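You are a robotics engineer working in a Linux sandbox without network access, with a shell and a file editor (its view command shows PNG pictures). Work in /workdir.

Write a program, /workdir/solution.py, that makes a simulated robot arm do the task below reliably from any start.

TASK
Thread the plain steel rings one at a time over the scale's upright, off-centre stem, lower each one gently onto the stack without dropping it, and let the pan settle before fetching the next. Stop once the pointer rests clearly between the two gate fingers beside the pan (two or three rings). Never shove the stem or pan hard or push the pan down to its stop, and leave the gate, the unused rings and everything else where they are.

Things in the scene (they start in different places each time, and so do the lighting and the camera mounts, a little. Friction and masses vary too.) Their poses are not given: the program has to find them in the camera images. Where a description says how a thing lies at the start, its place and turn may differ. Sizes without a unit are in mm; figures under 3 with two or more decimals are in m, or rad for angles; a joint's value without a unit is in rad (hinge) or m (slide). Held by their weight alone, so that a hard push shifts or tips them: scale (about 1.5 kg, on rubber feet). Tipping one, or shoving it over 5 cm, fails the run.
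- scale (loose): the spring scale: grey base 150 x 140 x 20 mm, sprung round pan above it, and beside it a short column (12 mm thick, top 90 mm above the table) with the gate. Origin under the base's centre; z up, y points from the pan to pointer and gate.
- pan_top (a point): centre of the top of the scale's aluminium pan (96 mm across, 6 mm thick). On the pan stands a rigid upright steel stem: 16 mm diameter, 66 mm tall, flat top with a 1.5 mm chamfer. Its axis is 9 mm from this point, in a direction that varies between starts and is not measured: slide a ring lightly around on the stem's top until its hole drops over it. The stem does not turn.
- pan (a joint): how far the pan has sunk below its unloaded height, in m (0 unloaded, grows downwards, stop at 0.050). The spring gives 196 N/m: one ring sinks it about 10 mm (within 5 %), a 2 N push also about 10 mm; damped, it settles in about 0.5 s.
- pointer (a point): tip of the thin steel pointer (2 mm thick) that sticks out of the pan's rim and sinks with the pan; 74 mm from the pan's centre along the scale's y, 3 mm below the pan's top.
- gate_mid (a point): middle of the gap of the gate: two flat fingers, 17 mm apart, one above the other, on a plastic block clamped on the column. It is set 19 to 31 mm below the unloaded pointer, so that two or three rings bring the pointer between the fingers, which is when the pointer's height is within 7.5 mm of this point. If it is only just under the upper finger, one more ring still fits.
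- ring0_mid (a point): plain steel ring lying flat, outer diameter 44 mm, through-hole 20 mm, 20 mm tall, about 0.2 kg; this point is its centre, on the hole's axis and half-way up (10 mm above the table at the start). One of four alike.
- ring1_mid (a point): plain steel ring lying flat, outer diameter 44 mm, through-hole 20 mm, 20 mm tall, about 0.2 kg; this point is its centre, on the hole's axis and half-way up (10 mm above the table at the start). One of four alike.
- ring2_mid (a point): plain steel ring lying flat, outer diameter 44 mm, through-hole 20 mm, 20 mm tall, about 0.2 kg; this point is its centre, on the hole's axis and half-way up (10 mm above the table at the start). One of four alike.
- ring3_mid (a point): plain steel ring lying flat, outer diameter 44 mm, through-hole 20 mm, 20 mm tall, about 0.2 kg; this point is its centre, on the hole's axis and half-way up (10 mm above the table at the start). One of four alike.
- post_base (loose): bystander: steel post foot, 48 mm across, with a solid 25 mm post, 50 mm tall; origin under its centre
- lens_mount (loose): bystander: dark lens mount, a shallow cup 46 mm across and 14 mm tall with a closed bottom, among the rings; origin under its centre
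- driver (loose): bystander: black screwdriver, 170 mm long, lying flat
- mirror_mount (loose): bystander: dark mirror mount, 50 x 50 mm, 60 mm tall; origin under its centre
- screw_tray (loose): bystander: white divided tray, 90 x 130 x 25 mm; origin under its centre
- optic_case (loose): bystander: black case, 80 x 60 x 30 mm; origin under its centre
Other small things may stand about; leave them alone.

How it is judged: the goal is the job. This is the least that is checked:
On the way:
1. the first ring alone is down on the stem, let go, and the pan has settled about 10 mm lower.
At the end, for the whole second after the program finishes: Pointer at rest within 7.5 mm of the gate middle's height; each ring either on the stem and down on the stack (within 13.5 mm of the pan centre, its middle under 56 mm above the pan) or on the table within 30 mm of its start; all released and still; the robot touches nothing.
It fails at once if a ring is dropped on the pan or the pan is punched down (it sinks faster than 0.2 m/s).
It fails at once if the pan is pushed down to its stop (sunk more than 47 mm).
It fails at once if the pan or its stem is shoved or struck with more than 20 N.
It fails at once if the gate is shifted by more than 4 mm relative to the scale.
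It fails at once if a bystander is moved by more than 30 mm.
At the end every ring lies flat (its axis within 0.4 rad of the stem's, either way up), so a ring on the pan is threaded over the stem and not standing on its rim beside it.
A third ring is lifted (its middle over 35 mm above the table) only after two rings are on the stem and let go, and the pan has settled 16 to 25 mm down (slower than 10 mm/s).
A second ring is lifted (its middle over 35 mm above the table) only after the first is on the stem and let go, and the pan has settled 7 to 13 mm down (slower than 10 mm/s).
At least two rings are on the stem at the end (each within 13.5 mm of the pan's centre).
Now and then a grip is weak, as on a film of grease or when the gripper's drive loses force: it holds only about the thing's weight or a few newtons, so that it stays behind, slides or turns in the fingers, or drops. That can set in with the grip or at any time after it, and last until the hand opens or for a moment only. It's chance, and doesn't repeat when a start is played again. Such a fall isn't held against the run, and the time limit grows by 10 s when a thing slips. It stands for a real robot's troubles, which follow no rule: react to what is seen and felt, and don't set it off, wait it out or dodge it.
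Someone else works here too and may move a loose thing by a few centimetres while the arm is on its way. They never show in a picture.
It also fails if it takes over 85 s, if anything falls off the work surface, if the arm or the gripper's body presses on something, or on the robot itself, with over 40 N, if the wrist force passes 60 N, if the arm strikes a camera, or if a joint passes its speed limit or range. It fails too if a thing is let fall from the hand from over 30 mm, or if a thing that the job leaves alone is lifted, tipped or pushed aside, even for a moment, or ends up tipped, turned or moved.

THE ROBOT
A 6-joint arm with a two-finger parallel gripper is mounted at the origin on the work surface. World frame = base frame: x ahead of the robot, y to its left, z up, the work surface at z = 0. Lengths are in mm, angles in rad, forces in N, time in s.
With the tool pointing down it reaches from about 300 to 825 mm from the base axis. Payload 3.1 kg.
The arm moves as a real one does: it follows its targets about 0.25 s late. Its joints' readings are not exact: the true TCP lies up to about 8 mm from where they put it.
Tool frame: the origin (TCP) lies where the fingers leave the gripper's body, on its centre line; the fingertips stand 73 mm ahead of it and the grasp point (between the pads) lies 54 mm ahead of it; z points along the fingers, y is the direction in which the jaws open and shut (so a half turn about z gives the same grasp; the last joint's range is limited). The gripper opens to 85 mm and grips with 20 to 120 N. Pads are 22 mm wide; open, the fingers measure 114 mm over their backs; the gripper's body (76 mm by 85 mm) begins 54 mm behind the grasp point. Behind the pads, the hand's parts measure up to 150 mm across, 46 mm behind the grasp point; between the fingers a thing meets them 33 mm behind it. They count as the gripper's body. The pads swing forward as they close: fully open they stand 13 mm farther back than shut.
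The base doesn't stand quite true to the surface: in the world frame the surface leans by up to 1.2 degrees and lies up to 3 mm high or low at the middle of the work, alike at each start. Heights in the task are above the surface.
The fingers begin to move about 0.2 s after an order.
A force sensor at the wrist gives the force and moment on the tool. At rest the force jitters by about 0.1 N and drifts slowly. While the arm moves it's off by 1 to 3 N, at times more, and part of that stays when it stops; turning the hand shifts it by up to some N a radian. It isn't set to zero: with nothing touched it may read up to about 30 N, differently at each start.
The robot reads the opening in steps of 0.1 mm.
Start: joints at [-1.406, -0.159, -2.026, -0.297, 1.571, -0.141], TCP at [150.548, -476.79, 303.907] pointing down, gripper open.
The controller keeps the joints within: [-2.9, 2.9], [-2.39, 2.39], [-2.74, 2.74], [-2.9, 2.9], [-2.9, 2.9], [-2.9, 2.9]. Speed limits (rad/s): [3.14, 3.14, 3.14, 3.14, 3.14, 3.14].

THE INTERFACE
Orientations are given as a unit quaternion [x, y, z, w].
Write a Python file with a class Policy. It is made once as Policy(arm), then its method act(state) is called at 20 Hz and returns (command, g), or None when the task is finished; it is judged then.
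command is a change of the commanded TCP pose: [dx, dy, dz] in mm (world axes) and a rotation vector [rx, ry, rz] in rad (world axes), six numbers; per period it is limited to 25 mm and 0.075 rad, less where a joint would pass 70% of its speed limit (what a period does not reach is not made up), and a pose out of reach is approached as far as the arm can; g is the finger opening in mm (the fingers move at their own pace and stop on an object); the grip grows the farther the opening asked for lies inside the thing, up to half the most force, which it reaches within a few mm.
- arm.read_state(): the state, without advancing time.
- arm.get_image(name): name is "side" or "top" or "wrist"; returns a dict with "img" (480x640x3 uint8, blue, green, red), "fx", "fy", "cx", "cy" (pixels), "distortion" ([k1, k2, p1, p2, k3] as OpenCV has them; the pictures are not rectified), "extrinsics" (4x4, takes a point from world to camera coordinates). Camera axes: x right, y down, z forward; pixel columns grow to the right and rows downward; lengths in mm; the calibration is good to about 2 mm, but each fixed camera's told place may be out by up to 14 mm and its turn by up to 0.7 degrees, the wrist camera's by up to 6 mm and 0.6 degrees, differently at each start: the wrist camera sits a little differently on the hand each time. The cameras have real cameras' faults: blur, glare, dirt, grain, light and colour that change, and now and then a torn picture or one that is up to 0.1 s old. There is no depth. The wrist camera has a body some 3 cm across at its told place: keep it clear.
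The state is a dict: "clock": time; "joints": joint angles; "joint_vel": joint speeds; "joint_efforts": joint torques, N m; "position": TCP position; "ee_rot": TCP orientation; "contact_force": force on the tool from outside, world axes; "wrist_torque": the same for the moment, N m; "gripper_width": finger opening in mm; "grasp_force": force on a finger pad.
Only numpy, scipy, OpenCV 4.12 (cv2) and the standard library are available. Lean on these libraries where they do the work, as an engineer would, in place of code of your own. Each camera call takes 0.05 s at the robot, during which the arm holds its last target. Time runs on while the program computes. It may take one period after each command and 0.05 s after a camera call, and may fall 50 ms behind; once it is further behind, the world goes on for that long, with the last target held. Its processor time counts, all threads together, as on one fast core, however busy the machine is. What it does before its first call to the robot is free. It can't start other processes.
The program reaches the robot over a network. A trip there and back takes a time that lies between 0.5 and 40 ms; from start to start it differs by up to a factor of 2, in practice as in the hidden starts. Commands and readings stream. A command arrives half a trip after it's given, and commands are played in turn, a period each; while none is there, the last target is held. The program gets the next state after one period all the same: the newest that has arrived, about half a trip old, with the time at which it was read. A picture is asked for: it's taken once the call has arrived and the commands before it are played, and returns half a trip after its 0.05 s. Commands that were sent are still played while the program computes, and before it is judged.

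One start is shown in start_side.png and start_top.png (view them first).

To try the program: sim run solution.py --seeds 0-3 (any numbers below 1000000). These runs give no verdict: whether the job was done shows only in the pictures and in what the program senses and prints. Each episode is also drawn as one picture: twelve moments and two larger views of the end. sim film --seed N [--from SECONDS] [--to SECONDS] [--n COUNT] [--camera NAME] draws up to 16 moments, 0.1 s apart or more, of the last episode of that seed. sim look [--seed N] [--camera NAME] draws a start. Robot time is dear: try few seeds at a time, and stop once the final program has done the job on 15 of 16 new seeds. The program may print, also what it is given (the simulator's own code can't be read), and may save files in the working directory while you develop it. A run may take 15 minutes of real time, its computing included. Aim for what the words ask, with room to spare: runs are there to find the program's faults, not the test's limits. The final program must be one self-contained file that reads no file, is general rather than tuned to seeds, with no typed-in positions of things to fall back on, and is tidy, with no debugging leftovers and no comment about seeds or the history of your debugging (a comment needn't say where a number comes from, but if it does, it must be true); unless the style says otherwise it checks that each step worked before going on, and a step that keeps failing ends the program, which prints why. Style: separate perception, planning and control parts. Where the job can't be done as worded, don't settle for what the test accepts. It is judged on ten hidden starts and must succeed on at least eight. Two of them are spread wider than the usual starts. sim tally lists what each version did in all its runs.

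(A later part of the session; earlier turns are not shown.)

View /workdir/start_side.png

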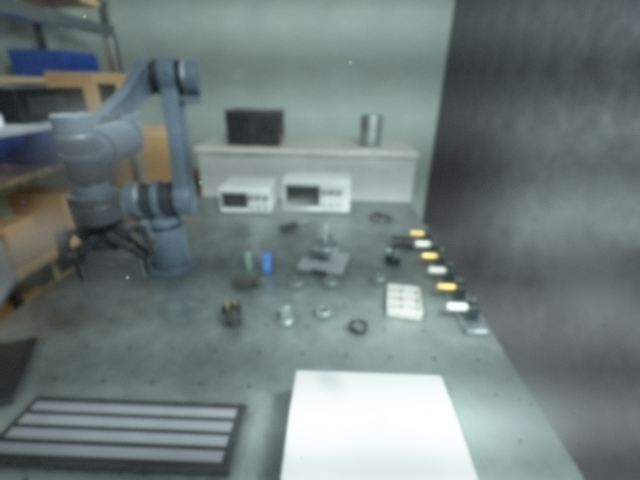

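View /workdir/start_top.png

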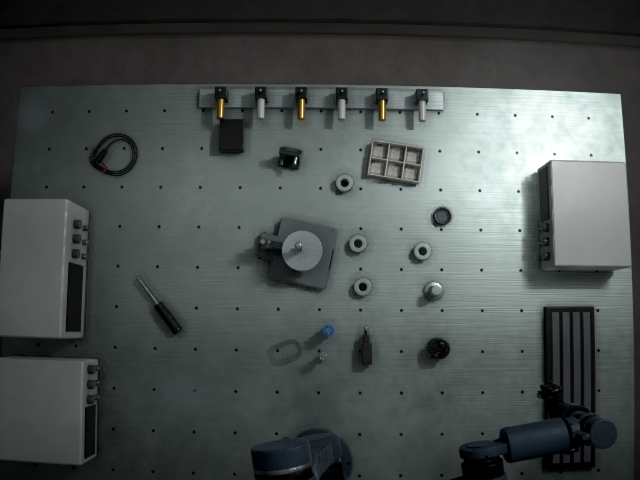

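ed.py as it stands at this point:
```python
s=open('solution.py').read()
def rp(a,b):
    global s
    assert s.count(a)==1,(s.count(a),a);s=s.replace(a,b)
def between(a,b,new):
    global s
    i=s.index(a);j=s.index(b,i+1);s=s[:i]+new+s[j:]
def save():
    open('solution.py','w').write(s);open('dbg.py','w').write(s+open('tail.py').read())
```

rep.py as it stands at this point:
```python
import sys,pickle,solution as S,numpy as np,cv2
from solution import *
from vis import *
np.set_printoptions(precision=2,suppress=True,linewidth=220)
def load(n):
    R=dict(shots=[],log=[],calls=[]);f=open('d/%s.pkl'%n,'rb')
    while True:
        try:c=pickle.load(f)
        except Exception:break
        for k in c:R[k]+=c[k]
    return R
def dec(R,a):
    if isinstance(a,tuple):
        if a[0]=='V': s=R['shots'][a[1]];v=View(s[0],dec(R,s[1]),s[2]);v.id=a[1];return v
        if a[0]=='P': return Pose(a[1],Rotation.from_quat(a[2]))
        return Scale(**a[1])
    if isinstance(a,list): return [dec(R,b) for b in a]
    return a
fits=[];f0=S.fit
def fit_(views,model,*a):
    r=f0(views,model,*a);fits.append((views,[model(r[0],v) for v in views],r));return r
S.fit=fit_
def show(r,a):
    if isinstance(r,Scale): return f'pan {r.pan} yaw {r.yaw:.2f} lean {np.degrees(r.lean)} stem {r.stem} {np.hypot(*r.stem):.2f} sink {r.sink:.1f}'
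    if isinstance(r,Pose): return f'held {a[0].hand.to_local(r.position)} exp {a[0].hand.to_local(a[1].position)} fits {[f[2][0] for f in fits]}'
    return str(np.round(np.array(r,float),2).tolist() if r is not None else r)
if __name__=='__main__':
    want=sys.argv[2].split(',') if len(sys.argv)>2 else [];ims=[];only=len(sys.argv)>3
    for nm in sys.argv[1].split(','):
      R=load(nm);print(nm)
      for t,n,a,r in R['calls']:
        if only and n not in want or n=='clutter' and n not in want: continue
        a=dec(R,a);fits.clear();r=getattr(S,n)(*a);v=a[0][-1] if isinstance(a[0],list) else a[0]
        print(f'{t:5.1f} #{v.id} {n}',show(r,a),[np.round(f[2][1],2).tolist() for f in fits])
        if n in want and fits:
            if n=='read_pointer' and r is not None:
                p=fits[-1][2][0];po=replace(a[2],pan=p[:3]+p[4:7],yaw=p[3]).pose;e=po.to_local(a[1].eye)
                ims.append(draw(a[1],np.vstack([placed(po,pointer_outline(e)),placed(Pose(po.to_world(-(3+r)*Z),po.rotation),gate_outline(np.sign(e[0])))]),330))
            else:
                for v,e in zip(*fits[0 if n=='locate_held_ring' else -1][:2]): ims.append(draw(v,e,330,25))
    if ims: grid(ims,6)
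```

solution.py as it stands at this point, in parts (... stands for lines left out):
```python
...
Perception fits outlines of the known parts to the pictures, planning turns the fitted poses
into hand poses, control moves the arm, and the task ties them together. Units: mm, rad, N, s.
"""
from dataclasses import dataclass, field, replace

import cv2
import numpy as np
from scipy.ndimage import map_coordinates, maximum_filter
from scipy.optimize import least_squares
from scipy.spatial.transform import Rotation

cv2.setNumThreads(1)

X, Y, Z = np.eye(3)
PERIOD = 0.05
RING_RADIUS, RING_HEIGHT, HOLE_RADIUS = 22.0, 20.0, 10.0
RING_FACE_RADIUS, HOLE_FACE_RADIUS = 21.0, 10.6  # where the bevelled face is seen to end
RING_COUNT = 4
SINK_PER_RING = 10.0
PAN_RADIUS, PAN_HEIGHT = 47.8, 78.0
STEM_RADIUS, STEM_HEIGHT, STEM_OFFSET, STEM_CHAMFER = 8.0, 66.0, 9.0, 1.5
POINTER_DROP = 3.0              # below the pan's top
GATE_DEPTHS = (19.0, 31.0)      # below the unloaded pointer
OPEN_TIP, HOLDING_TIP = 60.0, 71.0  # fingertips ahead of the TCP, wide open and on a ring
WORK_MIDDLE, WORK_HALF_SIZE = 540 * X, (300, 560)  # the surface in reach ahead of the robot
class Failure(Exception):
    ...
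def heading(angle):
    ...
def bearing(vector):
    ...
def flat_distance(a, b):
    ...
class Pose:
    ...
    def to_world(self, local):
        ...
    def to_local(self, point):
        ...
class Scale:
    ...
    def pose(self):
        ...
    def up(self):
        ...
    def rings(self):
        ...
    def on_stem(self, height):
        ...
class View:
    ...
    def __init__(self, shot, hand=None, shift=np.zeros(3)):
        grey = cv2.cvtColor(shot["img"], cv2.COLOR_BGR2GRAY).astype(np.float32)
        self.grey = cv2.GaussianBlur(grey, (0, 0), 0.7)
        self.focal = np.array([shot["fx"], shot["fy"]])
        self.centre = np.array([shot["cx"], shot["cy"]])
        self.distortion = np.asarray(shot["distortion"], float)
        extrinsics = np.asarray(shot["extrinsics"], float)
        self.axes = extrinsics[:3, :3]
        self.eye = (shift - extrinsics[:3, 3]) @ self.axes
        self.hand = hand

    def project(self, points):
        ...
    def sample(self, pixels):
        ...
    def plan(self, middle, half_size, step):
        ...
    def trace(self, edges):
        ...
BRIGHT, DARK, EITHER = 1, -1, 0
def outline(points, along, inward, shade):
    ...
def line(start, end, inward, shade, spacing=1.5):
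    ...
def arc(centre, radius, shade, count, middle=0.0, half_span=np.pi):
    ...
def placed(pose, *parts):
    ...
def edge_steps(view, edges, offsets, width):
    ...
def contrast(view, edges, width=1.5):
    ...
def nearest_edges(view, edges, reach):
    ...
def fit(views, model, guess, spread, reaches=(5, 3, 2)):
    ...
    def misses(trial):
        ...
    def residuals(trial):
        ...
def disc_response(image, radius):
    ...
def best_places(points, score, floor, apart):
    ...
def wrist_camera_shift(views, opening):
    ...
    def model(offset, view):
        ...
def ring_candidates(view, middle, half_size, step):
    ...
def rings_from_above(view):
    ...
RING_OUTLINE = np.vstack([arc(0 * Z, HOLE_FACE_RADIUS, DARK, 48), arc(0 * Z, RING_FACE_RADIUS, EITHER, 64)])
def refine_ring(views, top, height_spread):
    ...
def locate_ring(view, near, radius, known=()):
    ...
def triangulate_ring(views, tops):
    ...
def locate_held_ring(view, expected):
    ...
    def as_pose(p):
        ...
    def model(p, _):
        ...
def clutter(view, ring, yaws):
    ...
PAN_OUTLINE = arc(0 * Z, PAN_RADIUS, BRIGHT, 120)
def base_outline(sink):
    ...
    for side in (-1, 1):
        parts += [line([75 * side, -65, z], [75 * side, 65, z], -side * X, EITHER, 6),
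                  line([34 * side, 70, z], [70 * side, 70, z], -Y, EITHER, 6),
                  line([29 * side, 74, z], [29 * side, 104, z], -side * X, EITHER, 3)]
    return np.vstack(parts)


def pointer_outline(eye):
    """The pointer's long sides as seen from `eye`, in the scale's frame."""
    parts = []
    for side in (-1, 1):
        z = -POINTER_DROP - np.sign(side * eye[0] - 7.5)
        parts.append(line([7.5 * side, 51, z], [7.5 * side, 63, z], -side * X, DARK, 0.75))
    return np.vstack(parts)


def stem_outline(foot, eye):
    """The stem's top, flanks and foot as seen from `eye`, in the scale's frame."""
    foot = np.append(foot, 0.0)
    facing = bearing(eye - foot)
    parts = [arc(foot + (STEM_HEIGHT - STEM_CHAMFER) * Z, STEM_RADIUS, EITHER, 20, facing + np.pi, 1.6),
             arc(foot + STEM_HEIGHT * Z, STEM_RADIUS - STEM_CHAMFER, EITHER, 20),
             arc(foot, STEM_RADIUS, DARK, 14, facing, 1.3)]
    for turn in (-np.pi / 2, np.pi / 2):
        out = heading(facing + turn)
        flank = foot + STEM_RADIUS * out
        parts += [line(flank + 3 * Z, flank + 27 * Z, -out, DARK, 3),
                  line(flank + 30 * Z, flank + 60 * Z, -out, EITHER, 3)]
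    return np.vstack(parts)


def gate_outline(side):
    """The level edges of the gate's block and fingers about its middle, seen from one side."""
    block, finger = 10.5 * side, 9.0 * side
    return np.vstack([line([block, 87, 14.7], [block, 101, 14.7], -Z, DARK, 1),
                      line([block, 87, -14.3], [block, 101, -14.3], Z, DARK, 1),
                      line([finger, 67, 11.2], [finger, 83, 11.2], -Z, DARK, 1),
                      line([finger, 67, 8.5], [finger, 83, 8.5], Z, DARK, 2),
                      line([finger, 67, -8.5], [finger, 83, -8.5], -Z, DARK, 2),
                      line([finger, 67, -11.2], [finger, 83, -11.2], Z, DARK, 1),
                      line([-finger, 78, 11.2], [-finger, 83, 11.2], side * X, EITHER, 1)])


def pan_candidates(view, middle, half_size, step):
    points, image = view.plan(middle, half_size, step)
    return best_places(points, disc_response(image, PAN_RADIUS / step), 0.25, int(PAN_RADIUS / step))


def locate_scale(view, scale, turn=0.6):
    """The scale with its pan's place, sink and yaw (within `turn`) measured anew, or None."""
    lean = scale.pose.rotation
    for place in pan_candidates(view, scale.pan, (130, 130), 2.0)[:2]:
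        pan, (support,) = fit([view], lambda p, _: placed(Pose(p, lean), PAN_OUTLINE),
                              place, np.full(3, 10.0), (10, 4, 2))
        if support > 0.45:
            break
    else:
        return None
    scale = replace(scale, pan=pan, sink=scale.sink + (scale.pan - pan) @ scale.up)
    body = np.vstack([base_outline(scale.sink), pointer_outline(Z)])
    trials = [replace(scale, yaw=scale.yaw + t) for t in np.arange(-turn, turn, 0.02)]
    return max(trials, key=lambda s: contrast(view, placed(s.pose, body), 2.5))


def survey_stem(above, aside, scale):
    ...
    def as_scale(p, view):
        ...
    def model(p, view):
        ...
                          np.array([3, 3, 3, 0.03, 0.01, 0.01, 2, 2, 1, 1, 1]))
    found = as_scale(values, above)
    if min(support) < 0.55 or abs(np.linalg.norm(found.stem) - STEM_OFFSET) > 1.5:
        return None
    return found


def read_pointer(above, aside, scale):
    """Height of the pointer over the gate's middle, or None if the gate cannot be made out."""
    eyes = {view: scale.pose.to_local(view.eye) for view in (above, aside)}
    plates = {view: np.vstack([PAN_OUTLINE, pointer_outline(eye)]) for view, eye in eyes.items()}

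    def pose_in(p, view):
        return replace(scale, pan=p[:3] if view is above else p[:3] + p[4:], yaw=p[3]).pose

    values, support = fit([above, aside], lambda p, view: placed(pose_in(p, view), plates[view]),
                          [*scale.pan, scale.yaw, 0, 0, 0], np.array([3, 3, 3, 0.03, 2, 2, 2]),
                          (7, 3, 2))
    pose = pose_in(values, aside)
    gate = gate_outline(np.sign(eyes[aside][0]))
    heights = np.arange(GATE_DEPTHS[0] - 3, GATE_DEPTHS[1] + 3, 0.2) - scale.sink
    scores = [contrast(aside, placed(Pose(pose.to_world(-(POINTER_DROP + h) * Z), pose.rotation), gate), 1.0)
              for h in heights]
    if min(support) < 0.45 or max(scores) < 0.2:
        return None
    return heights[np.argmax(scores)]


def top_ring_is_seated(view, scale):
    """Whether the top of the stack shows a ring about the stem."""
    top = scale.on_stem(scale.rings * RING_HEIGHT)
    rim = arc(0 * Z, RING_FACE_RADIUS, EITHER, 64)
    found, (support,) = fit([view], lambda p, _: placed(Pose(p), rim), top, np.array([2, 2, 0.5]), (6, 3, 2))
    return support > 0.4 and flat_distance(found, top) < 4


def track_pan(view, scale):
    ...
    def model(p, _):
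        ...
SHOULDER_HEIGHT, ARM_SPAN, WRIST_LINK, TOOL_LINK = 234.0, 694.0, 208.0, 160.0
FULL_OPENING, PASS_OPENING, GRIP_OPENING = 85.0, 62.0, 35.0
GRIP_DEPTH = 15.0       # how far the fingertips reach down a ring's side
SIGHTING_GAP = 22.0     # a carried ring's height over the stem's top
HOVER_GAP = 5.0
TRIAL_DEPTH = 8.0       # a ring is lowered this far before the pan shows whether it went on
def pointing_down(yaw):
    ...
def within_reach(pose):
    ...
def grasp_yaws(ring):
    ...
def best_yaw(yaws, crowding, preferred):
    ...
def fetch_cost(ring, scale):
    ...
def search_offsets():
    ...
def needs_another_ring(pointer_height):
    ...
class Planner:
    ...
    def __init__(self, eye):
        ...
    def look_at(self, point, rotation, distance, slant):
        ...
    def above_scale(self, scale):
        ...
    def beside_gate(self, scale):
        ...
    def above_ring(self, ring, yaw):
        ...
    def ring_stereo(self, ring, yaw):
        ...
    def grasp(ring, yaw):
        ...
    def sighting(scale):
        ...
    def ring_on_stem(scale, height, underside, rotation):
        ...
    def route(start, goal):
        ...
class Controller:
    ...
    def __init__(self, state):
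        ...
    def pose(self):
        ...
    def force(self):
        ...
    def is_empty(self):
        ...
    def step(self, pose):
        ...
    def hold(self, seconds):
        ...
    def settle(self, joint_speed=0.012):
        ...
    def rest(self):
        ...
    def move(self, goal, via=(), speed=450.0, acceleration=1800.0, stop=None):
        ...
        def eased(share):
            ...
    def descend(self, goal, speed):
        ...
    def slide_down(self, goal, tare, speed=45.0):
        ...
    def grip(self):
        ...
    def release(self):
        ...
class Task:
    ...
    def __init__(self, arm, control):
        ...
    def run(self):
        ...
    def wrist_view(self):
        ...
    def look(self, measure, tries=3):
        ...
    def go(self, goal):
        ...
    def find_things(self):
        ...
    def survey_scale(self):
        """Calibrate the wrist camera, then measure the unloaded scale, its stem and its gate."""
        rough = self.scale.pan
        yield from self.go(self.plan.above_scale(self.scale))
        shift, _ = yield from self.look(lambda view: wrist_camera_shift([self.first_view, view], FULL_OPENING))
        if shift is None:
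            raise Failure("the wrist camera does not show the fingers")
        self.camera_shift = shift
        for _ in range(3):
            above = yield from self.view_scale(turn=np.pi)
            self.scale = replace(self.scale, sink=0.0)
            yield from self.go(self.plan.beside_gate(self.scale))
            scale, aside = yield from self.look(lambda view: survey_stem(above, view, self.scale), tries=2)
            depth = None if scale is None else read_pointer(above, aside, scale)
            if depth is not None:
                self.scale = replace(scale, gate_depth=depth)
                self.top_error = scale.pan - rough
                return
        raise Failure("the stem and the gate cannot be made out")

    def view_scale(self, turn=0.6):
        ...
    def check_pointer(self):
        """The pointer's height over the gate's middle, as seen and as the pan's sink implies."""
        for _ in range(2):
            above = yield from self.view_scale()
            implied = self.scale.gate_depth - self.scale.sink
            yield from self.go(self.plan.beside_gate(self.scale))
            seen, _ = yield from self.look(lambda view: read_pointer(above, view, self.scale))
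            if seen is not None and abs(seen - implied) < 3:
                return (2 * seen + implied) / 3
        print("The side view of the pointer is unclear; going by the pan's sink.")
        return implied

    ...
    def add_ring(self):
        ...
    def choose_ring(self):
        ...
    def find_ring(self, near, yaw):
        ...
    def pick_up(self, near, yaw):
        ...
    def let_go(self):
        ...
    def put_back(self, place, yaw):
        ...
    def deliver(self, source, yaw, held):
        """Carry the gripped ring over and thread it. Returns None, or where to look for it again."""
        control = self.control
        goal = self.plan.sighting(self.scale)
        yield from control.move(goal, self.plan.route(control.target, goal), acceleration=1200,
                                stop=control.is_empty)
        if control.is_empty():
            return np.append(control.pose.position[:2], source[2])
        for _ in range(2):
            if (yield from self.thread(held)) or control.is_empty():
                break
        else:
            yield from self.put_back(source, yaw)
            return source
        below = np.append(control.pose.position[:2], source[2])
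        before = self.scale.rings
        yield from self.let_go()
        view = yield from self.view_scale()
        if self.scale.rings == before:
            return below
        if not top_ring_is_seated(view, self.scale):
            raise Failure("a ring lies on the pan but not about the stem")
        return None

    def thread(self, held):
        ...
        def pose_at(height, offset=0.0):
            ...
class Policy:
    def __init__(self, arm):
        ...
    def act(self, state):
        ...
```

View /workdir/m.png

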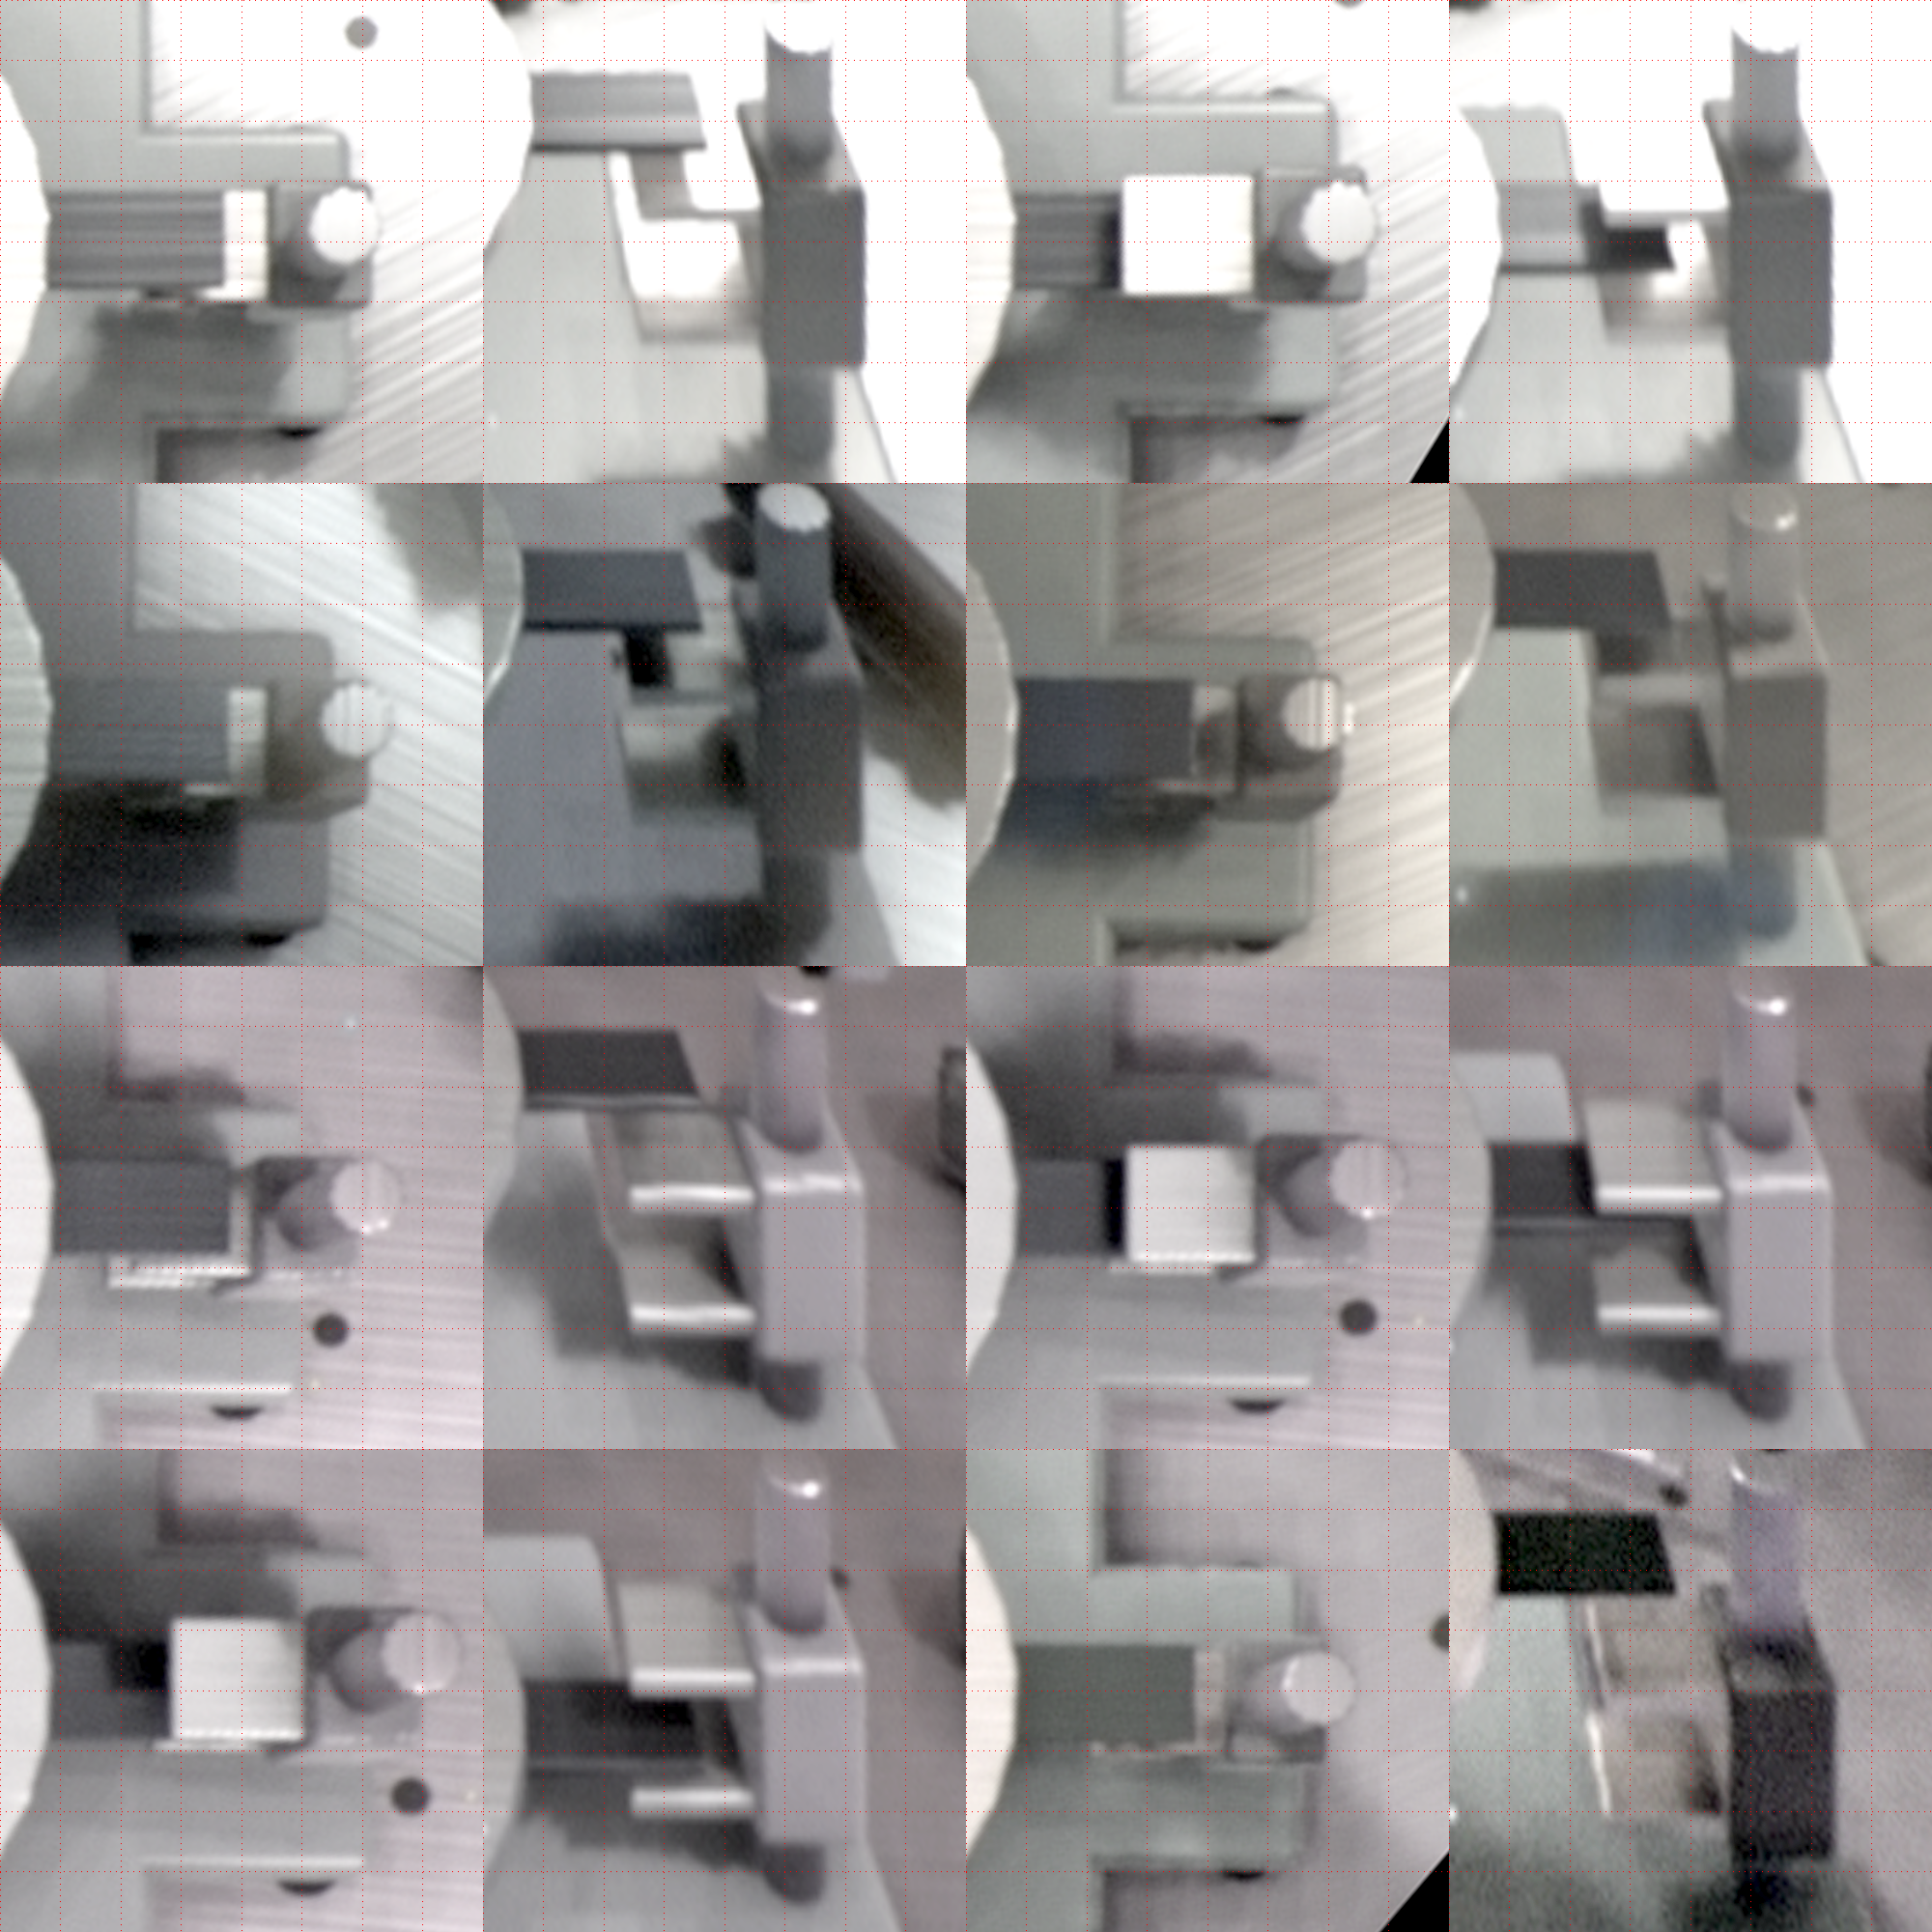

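```bash
cd /workdir; python3 - <<'E'
from ed import *
rp('''        self.grey = cv2.GaussianBlur(grey, (0, 0), 0.7)
''','''        self.grey = cv2.GaussianBlur(grey, (0, 0), 0.7) * np.clip(110 / (grey.mean() + 1), 1, 2)
        self.colour = shot["img"]
''')
between("def pointer_outline","def stem_outline",'''def pan_outline(eye):
    """The pan's rim and the pointer's long sides as seen from `eye`, in the scale's frame.

    From low down the near rim is left out, as the pan's side may look like its top.
    """
    low = np.hypot(*eye[:2]) > 0.5 * eye[2]
    parts = [arc(0 * Z, PAN_RADIUS, EITHER, 80, bearing(-eye), 1.95) if low else PAN_OUTLINE]
    for side in (-1, 1):
        z = -POINTER_DROP - np.sign(side * eye[0] - 7.5)
        parts.append(line([7.7 * side, 51, z], [7.7 * side, 62, z], -side * X, DARK, 0.6))
    return np.vstack(parts)


''')
rp("STEM_RADIUS, DARK, 14","STEM_RADIUS, EITHER, 14")
rp('''        parts += [line(flank + 3 * Z, flank + 27 * Z, -out, DARK, 3),
                  line(flank + 30 * Z, flank + 60 * Z, -out, EITHER, 3)]
''','''        parts.append(line(flank + 3 * Z, flank + 60 * Z, -out, EITHER, 3))
''')
between("def gate_outline","def pan_candidates",'''# The gate's level edges that face a camera on the +x side: x, y from, y to, z about its middle.
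GATE_EDGES = [(10.5, 87, 101, 14.6), (10.5, 87, 101, -14.4),   # block
              (9, 67, 83, 11.4), (9, 67, 83, 8.5),             # upper finger
              (9, 67, 83, -8.5), (9, 67, 83, -11.4),           # lower finger
              (-9, 77, 83, 11.4)]                              # upper finger, far side


def gate_scores(view, pose, heights):
    """For each height of the pointer over the gate's middle, how well the gate's edges show, up to 1."""
    side = np.sign(pose.to_local(view.eye)[0])
    image = np.log(view.colour.astype(np.float32) + 15)
    scores = []
    for x, y_from, y_to, z in GATE_EDGES:
        edge = np.linspace([side * x, y_from, z], [side * x, y_to, z], 24)
        points = (edge - (POINTER_DROP + heights)[:, None, None] * Z).reshape(-1, 3)
        over, under = (cv2.remap(image, view.project(pose.to_world(points + dz * Z))[None].astype(np.float32),
                                 None, cv2.INTER_LINEAR) for dz in (0.7, -0.7))
        halves = (over - under).reshape(len(heights), 2, -1, 3).mean(axis=2)
        steps = np.linalg.norm(halves, axis=-1)
        scores.append(np.mean(steps / (steps + 0.12), axis=1))
    return gaussian_filter1d(np.mean(scores, axis=0), 2)


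''')
rp("import map_coordinates","import gaussian_filter1d, map_coordinates")
between("    body = np.vstack([base_outline","def top_ring_is_seated",'''    base = base_outline(scale.sink)
    body = np.vstack([base, pan_outline(Z)])
    trials = [replace(scale, yaw=scale.yaw + t) for t in np.arange(-turn, turn, 0.02)]
    scale = max(trials, key=lambda s: contrast(view, placed(s.pose, body), 2.5))
    values, _ = fit([view], lambda p, _: placed(replace(scale, pan=p[:3], yaw=p[3]).pose, base),
                    [*scale.pan, scale.yaw], np.array([1, 1, 1, 0.03]))
    return replace(scale, yaw=values[3])


def survey_stem(above, aside, scale):
    """The unloaded scale with its stem's place and its lean measured in two views, or None."""
    eyes = {view: scale.pose.to_local(view.eye) for view in (above, aside)}
    poses = {above: scale.pose, aside: pan_from_aside(aside, scale)}
    if poses[aside] is None:
        return None
    feet = STEM_OFFSET * heading(np.arange(0, 2 * np.pi, 0.1))[:, :2]
    foot = max(feet, key=lambda f: sum(
        contrast(view, placed(poses[view], stem_outline(f, eyes[view])), 2.5) for view in eyes))
    pans = {view: pan_outline(eye) for view, eye in eyes.items()}

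    def as_scale(p, view):
        pan = p[:3] if view is above else p[:3] + p[7:]  # the arm's error differs between the views
        return replace(scale, pan=pan, lean=p[3:5], stem=p[5:7], sink=0.0)

    def model(p, view):
        return placed(as_scale(p, view).pose, pans[view], stem_outline(p[5:7], eyes[view]))

    values, support = fit([above, aside], model,
                          [*scale.pan, *scale.lean, *foot, *(poses[aside].position - scale.pan)],
                          np.array([3, 3, 3, 0.01, 0.01, 2, 2, 1, 1, 1]))
    found = as_scale(values, above)
    if min(support) < 0.5 or abs(np.linalg.norm(found.stem) - STEM_OFFSET) > 1.5:
        return None
    return found


def pan_from_aside(view, scale):
    """The pan's pose as a low view has it, or None."""
    rotation = scale.pose.rotation
    edges = pan_outline(scale.pose.to_local(view.eye))
    pan, (support,) = fit([view], lambda p, _: placed(Pose(p, rotation), edges),
                          scale.pan, np.full(3, 2.0), (7, 3, 2))
    return Pose(pan, rotation) if support > 0.5 else None


def read_pointer(view, scale):
    """Height of the pointer over the gate's middle in a low view, or None if that is unclear."""
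    pose = pan_from_aside(view, scale)
    if pose is None:
        return None
    heights = np.arange(GATE_DEPTHS[0] - 2.5, GATE_DEPTHS[1] + 2.5, 0.2) - scale.sink
    scores = gate_scores(view, pose, heights)
    return heights[np.argmax(scores)] if scores.max() > 1.2 * np.median(scores) else None


''')
rp("read_pointer(above, aside, scale)","read_pointer(aside, scale)")
rp("read_pointer(above, view, self.scale)","read_pointer(view, self.scale)")
rp("            above = yield from self.view_scale()\n","            yield from self.view_scale()\n")
save()
import re
r=open('rep.py').read()
r=r.replace("a=dec(R,a);fits.clear()","a=dec(R,a)[-2 if n=='read_pointer' else 0:];fits.clear()")
i=r.index("                p=fits[-1]");j=r.index("            else:")
r=r[:i]+'''                po=pan_from_aside(*a);e=po.to_local(v.eye);sd=np.sign(e[0])
                im=draw(v,np.vstack([placed(po,pan_outline(e)[80::2])]+[placed(po,line([sd*x,y0,z-3-r],[sd*x,y1,z-3-r],Z,0,4)) for x,y0,y1,z in GATE_EDGES]),330)
                hs=np.arange(16.5,33.5,.2);sc=gate_scores(v,po,hs-a[1].sink);cv2.polylines(im,[np.c_[(hs-16.5)*19,330-sc*200].astype('i4')],False,(0,255,0));cv2.putText(im,'%s %.1f'%(nm,r+a[1].sink),(5,15),0,.5,(0,255,255));ims.append(im)
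                print('      depth %.1f peak/median %.2f peak/other %.2f'%(r+a[1].sink,sc.max()/np.median(sc),sc.max()/sc[np.abs(hs-hs[sc.argmax()])>2].max()))
'''+r[j:]
r=r.replace("      R=load(nm);print(nm)","      R=load(nm);print(nm);yaw=None").replace("        if only and n not","        if n=='locate_scale' and (q:=locate_scale(*dec(R,a))): yaw=q.yaw\n        if n in('survey_stem','read_pointer'): a[-1][1]['yaw']=yaw\n        if only and n not")
open('rep.py','w').write(r)
E
python3 rep.py r16871,r00322,r89950,r77379,r14169 survey_stem,locate_scale o | cut -c1-150 | sed 's/lean \[0. 0.\] stem \[0. 0.\] 0.00//'; python3 rep.py r16871,r00322,r89950,r77379,r14169 read_pointer o
```

View /workdir/m.png

```text
r16871
  3.8 #3 locate_scale pan [457.65 278.46  72.14] yaw -0.47  sink 5.9 [[1.0], [0.74]]
  3.9 #4 locate_scale pan [457.64 278.44  72.1 ] yaw -0.47  sink 5.9 [[1.0], [0.76]]
  6.0 #4 survey_stem pan [457.81 278.36  71.61] yaw -0.47 lean [0.45 1.2 ] stem [6.23 5.7 ] 8.44 sink 0.0 [[0.94], [0.92, 0.83]]
 15.8 #9 locate_scale pan [458.2  278.07  71.  ] yaw -0.48 lean [0.43 0.96] stem [6.36 5.8 ] 8.61 sink 0.6 [[0.99], [0.65]]
 23.1 #13 locate_scale pan [457.6  278.25  61.  ] yaw -0.48 lean [0.43 0.96] stem [6.36 5.8 ] 8.61 sink 10.7 [[1.0], [0.83]]
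 23.3 #14 locate_scale pan [457.61 278.25  60.98] yaw -0.48 lean [0.43 0.96] stem [6.36 5.8 ] 8.61 sink 10.7 [[1.0], [0.83]]
 32.1 #18 locate_scale pan [458.08 277.98  60.77] yaw -0.48 lean [0.43 0.96] stem [6.36 5.8 ] 8.61 sink 10.9 [[1.0], [0.64]]
 38.8 #22 locate_scale pan [457.42 278.31  51.36] yaw -0.48 lean [0.43 0.96] stem [6.36 5.8 ] 8.61 sink 20.3 [[1.0], [0.79]]
 38.9 #23 locate_scale pan [457.42 278.29  51.31] yaw -0.48 lean [0.43 0.96] stem [6.36 5.8 ] 8.61 sink 20.3 [[1.0], [0.79]]
 39.0 #24 locate_scale pan [457.43 278.3   51.3 ] yaw -0.48 lean [0.43 0.96] stem [6.36 5.8 ] 8.61 sink 20.4 [[1.0], [0.79]]
 39.1 #25 locate_scale pan [457.43 278.33  51.29] yaw -0.48 lean [0.43 0.96] stem [6.36 5.8 ] 8.61 sink 20.4 [[1.0], [0.78]]
r00322
  3.8 #3 locate_scale pan [462.72 272.43  70.84] yaw 0.48  sink 7.2 [[1.0], [0.68]]
  3.9 #4 locate_scale pan [462.74 272.42  70.96] yaw 0.48  sink 7.0 [[1.0], [0.72]]
  5.5 #4 survey_stem pan [462.78 272.49  70.67] yaw 0.48 lean [-0.45  0.6 ] stem [0.1  8.34] 8.34 sink 0.0 [[0.67], [0.85, 0.58]]
  7.3 #6 locate_scale pan [462.66 272.55  71.02] yaw 0.47  sink -0.1 [[1.0], [0.69]]
  7.4 #7 locate_scale pan [462.68 272.6   71.01] yaw 0.47  sink -0.1 [[1.0], [0.7]]
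  9.1 #7 survey_stem pan [462.83 272.59  70.53] yaw 0.47 lean [-0.4   1.58] stem [-1.06  9.01] 9.07 sink 0.0 [[0.75], [0.82, 0.66]]
 10.9 #9 locate_scale pan [462.67 272.58  71.05] yaw 0.46  sink -0.0 [[1.0], [0.64]]
 11.0 #10 locate_scale pan [462.68 272.59  71.09] yaw 0.46  sink -0.1 [[1.0], [0.7]]
 12.6 #10 survey_stem pan [462.79 272.62  70.69] yaw 0.46 lean [-0.31  1.25] stem [-0.64  8.86] 8.89 sink 0.0 [[0.77], [0.81, 0.67]]
r89950
  3.6 #3 locate_scale pan [528.03 195.89  70.63] yaw -0.36  sink 7.4 [[0.98], [0.59]]
  3.7 #4 locate_scale pan [528.06 195.92  70.68] yaw -0.36  sink 7.3 [[0.98], [0.5]]
  5.5 #4 survey_stem pan [528.15 195.93  70.32] yaw -0.36 lean [-0.57  1.59] stem [-8.   -5.51] 9.71 sink 0.0 [[0.59], [0.78, 0.83]]
  7.6 #6 locate_scale pan [528.1  195.72  70.4 ] yaw -0.41  sink 0.4 [[0.99], [0.69]]
  7.7 #7 locate_scale pan [528.1  195.74  70.4 ] yaw -0.40  sink 0.4 [[1.0], [0.79]]
  9.6 #7 survey_stem pan [528.01 195.74  70.41] yaw -0.40 lean [-0.3   0.51] stem [-7.05 -5.24] 8.78 sink 0.0 [[0.84], [0.83, 0.85]]
 11.7 #9 locate_scale pan [528.13 195.74  70.35] yaw -0.40  sink 0.1 [[0.99], [0.77]]
 11.8 #10 locate_scale pan [528.13 195.73  70.35] yaw -0.40  sink 0.1 [[1.0], [0.8]]
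 13.8 #10 survey_stem pan [528.05 195.77  70.29] yaw -0.40 lean [-0.43  0.51] stem [-7.11 -5.36] 8.90 sink 0.0 [[0.86], [0.85, 0.83]]
r77379
  3.5 #3 locate_scale pan [461.95 183.18  71.16] yaw 0.04  sink 6.8 [[1.0], [0.52]]
  3.6 #4 locate_scale pan [461.99 183.15  71.15] yaw 0.04  sink 6.9 [[1.0], [0.5]]
  5.2 #4 survey_stem pan [462.01 183.06  71.31] yaw 0.04 lean [ 0.57 -0.25] stem [ 8.16 -4.98] 9.56 sink 0.0 [[0.82], [0.79, 0.79]]
 14.1 #9 locate_scale pan [462.59 182.7   70.65] yaw 0.10 lean [0.2  1.14] stem [ 6.93 -5.56] 8.89 sink 0.1 [[1.0], [0.69]]
 21.8 #13 locate_scale pan [461.97 182.76  60.66] yaw 0.10 lean [0.2  1.14] stem [ 6.93 -5.56] 8.89 sink 10.1 [[1.0], [0.65]]
 21.9 #14 locate_scale pan [461.93 182.8   60.35] yaw 0.10 lean [0.2  1.14] stem [ 6.93 -5.56] 8.89 sink 10.4 [[1.0], [0.68]]
 31.8 #18 locate_scale pan [462.5  182.62  60.55] yaw 0.10 lean [0.2  1.14] stem [ 6.93 -5.56] 8.89 sink 10.2 [[1.0], [0.71]]
 38.7 #22 locate_scale pan [461.75 182.83  50.2 ] yaw 0.10 lean [0.2  1.14] stem [ 6.93 -5.56] 8.89 sink 20.6 [[1.0], [0.69]]
 38.9 #23 locate_scale pan [461.77 182.85  50.22] yaw 0.10 lean [0.2  1.14] stem [ 6.93 -5.56] 8.89 sink 20.5 [[1.0], [0.7]]
 39.0 #24 locate_scale pan [461.77 182.84  50.15] yaw 0.10 lean [0.2  1.14] stem [ 6.93 -5.56] 8.89 sink 20.6 [[1.0], [0.67]]
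 39.1 #25 locate_scale pan [461.78 182.83  50.16] yaw 0.10 lean [0.2  1.14] stem [ 6.93 -5.56] 8.89 sink 20.6 [[1.0], [0.72]]
 50.5 #30 locate_scale pan [462.39 182.6   50.42] yaw 0.10 lean [0.2  1.14] stem [ 6.93 -5.56] 8.89 sink 20.3 [[1.0], [0.69]]
 56.6 #34 locate_scale pan [461.62 182.89  40.46] yaw 0.10 lean [0.2  1.14] stem [ 6.93 -5.56] 8.89 sink 30.3 [[1.0], [0.74]]
 56.7 #35 locate_scale pan [461.61 182.88  40.48] yaw 0.09 lean [0.2  1.14] stem [ 6.93 -5.56] 8.89 sink 30.3 [[1.0], [0.64]]
 56.8 #36 locate_scale pan [461.62 182.87  40.41] yaw 0.10 lean [0.2  1.14] stem [ 6.93 -5.56] 8.89 sink 30.3 [[1.0], [0.7]]
 57.0 #37 locate_scale pan [461.63 182.89  40.41] yaw 0.09 lean [0.2  1.14] stem [ 6.93 -5.56] 8.89 sink 30.3 [[1.0], [0.67]]
r14169
  3.8 #3 locate_scale pan [523.22 264.98  70.57] yaw -0.40  sink 7.4 [[1.0], [0.76]]
  3.9 #4 locate_scale pan [523.24 264.99  70.66] yaw -0.40  sink 7.3 [[1.0], [0.79]]
  5.8 #4 survey_stem pan [523.39 265.01  70.28] yaw -0.40 lean [-0.15  1.06] stem [ 6.5  -6.63] 9.28 sink 0.0 [[0.9], [0.86, 0.87]]
  8.0 #6 locate_scale pan [523.35 264.87  70.58] yaw -0.41  sink 0.1 [[1.0], [0.8]]
  8.1 #7 locate_scale pan [523.36 264.88  70.61] yaw -0.41  sink 0.1 [[1.0], [0.79]]
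 10.1 #7 survey_stem pan [523.36 264.92  70.5 ] yaw -0.41 lean [0.03 0.54] stem [ 7.26 -6.09] 9.47 sink 0.0 [[0.87], [0.89, 0.87]]
 12.2 #9 locate_scale pan [523.36 264.87  70.55] yaw -0.41  sink 0.1 [[1.0], [0.78]]
 12.3 #10 locate_scale pan [523.35 264.88  70.57] yaw -0.41  sink 0.0 [[1.0], [0.76]]
 14.4 #10 survey_stem pan [523.4  264.94  70.52] yaw -0.41 lean [0.01 0.68] stem [ 7.29 -6.  ] 9.44 sink 0.0 [[0.86], [0.83, 0.8]]
r16871
  6.2 #5 read_pointer 19.9 [[0.94]]
      depth 19.9 peak/median 2.33 peak/other 1.38
 41.3 #26 read_pointer -0.06 [[0.83]]
      depth 20.3 peak/median 2.20 peak/other 1.42
r00322
  5.7 #5 read_pointer 20.5 [[0.67]]
      depth 20.5 peak/median 1.51 peak/other 1.27
  9.3 #8 read_pointer 20.5 [[0.75]]
      depth 20.5 peak/median 1.49 peak/other 1.28
 12.8 #11 read_pointer 20.3 [[0.78]]
      depth 20.3 peak/median 1.48 peak/other 1.22
r89950
  5.7 #5 read_pointer 19.7 [[0.81]]
      depth 19.7 peak/median 1.65 peak/other 1.14
  9.8 #8 read_pointer 19.1 [[0.86]]
      depth 19.1 peak/median 1.72 peak/other 1.07
 14.0 #11 read_pointer 19.1 [[0.86]]
      depth 19.1 peak/median 1.75 peak/other 1.07
r77379
  5.5 #5 read_pointer 19.5 [[0.6]]
      depth 19.5 peak/median 1.59 peak/other 1.08
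 40.7 #26 read_pointer 5.51 [[0.81]]
      depth 26.1 peak/median 1.70 peak/other 1.07
 58.7 #38 read_pointer -4.24 [[0.65]]
      depth 26.1 peak/median 1.66 peak/other 1.08
r14169
  6.0 #5 read_pointer 27.7 [[0.92]]
      depth 27.7 peak/median 1.24 peak/other 1.07
 10.3 #8 read_pointer 27.5 [[0.86]]
      depth 27.5 peak/median 1.41 peak/other 1.16
 14.6 #11 read_pointer 26.7 [[0.84]]
      depth 26.7 peak/median 1.31 peak/other 1.06
```

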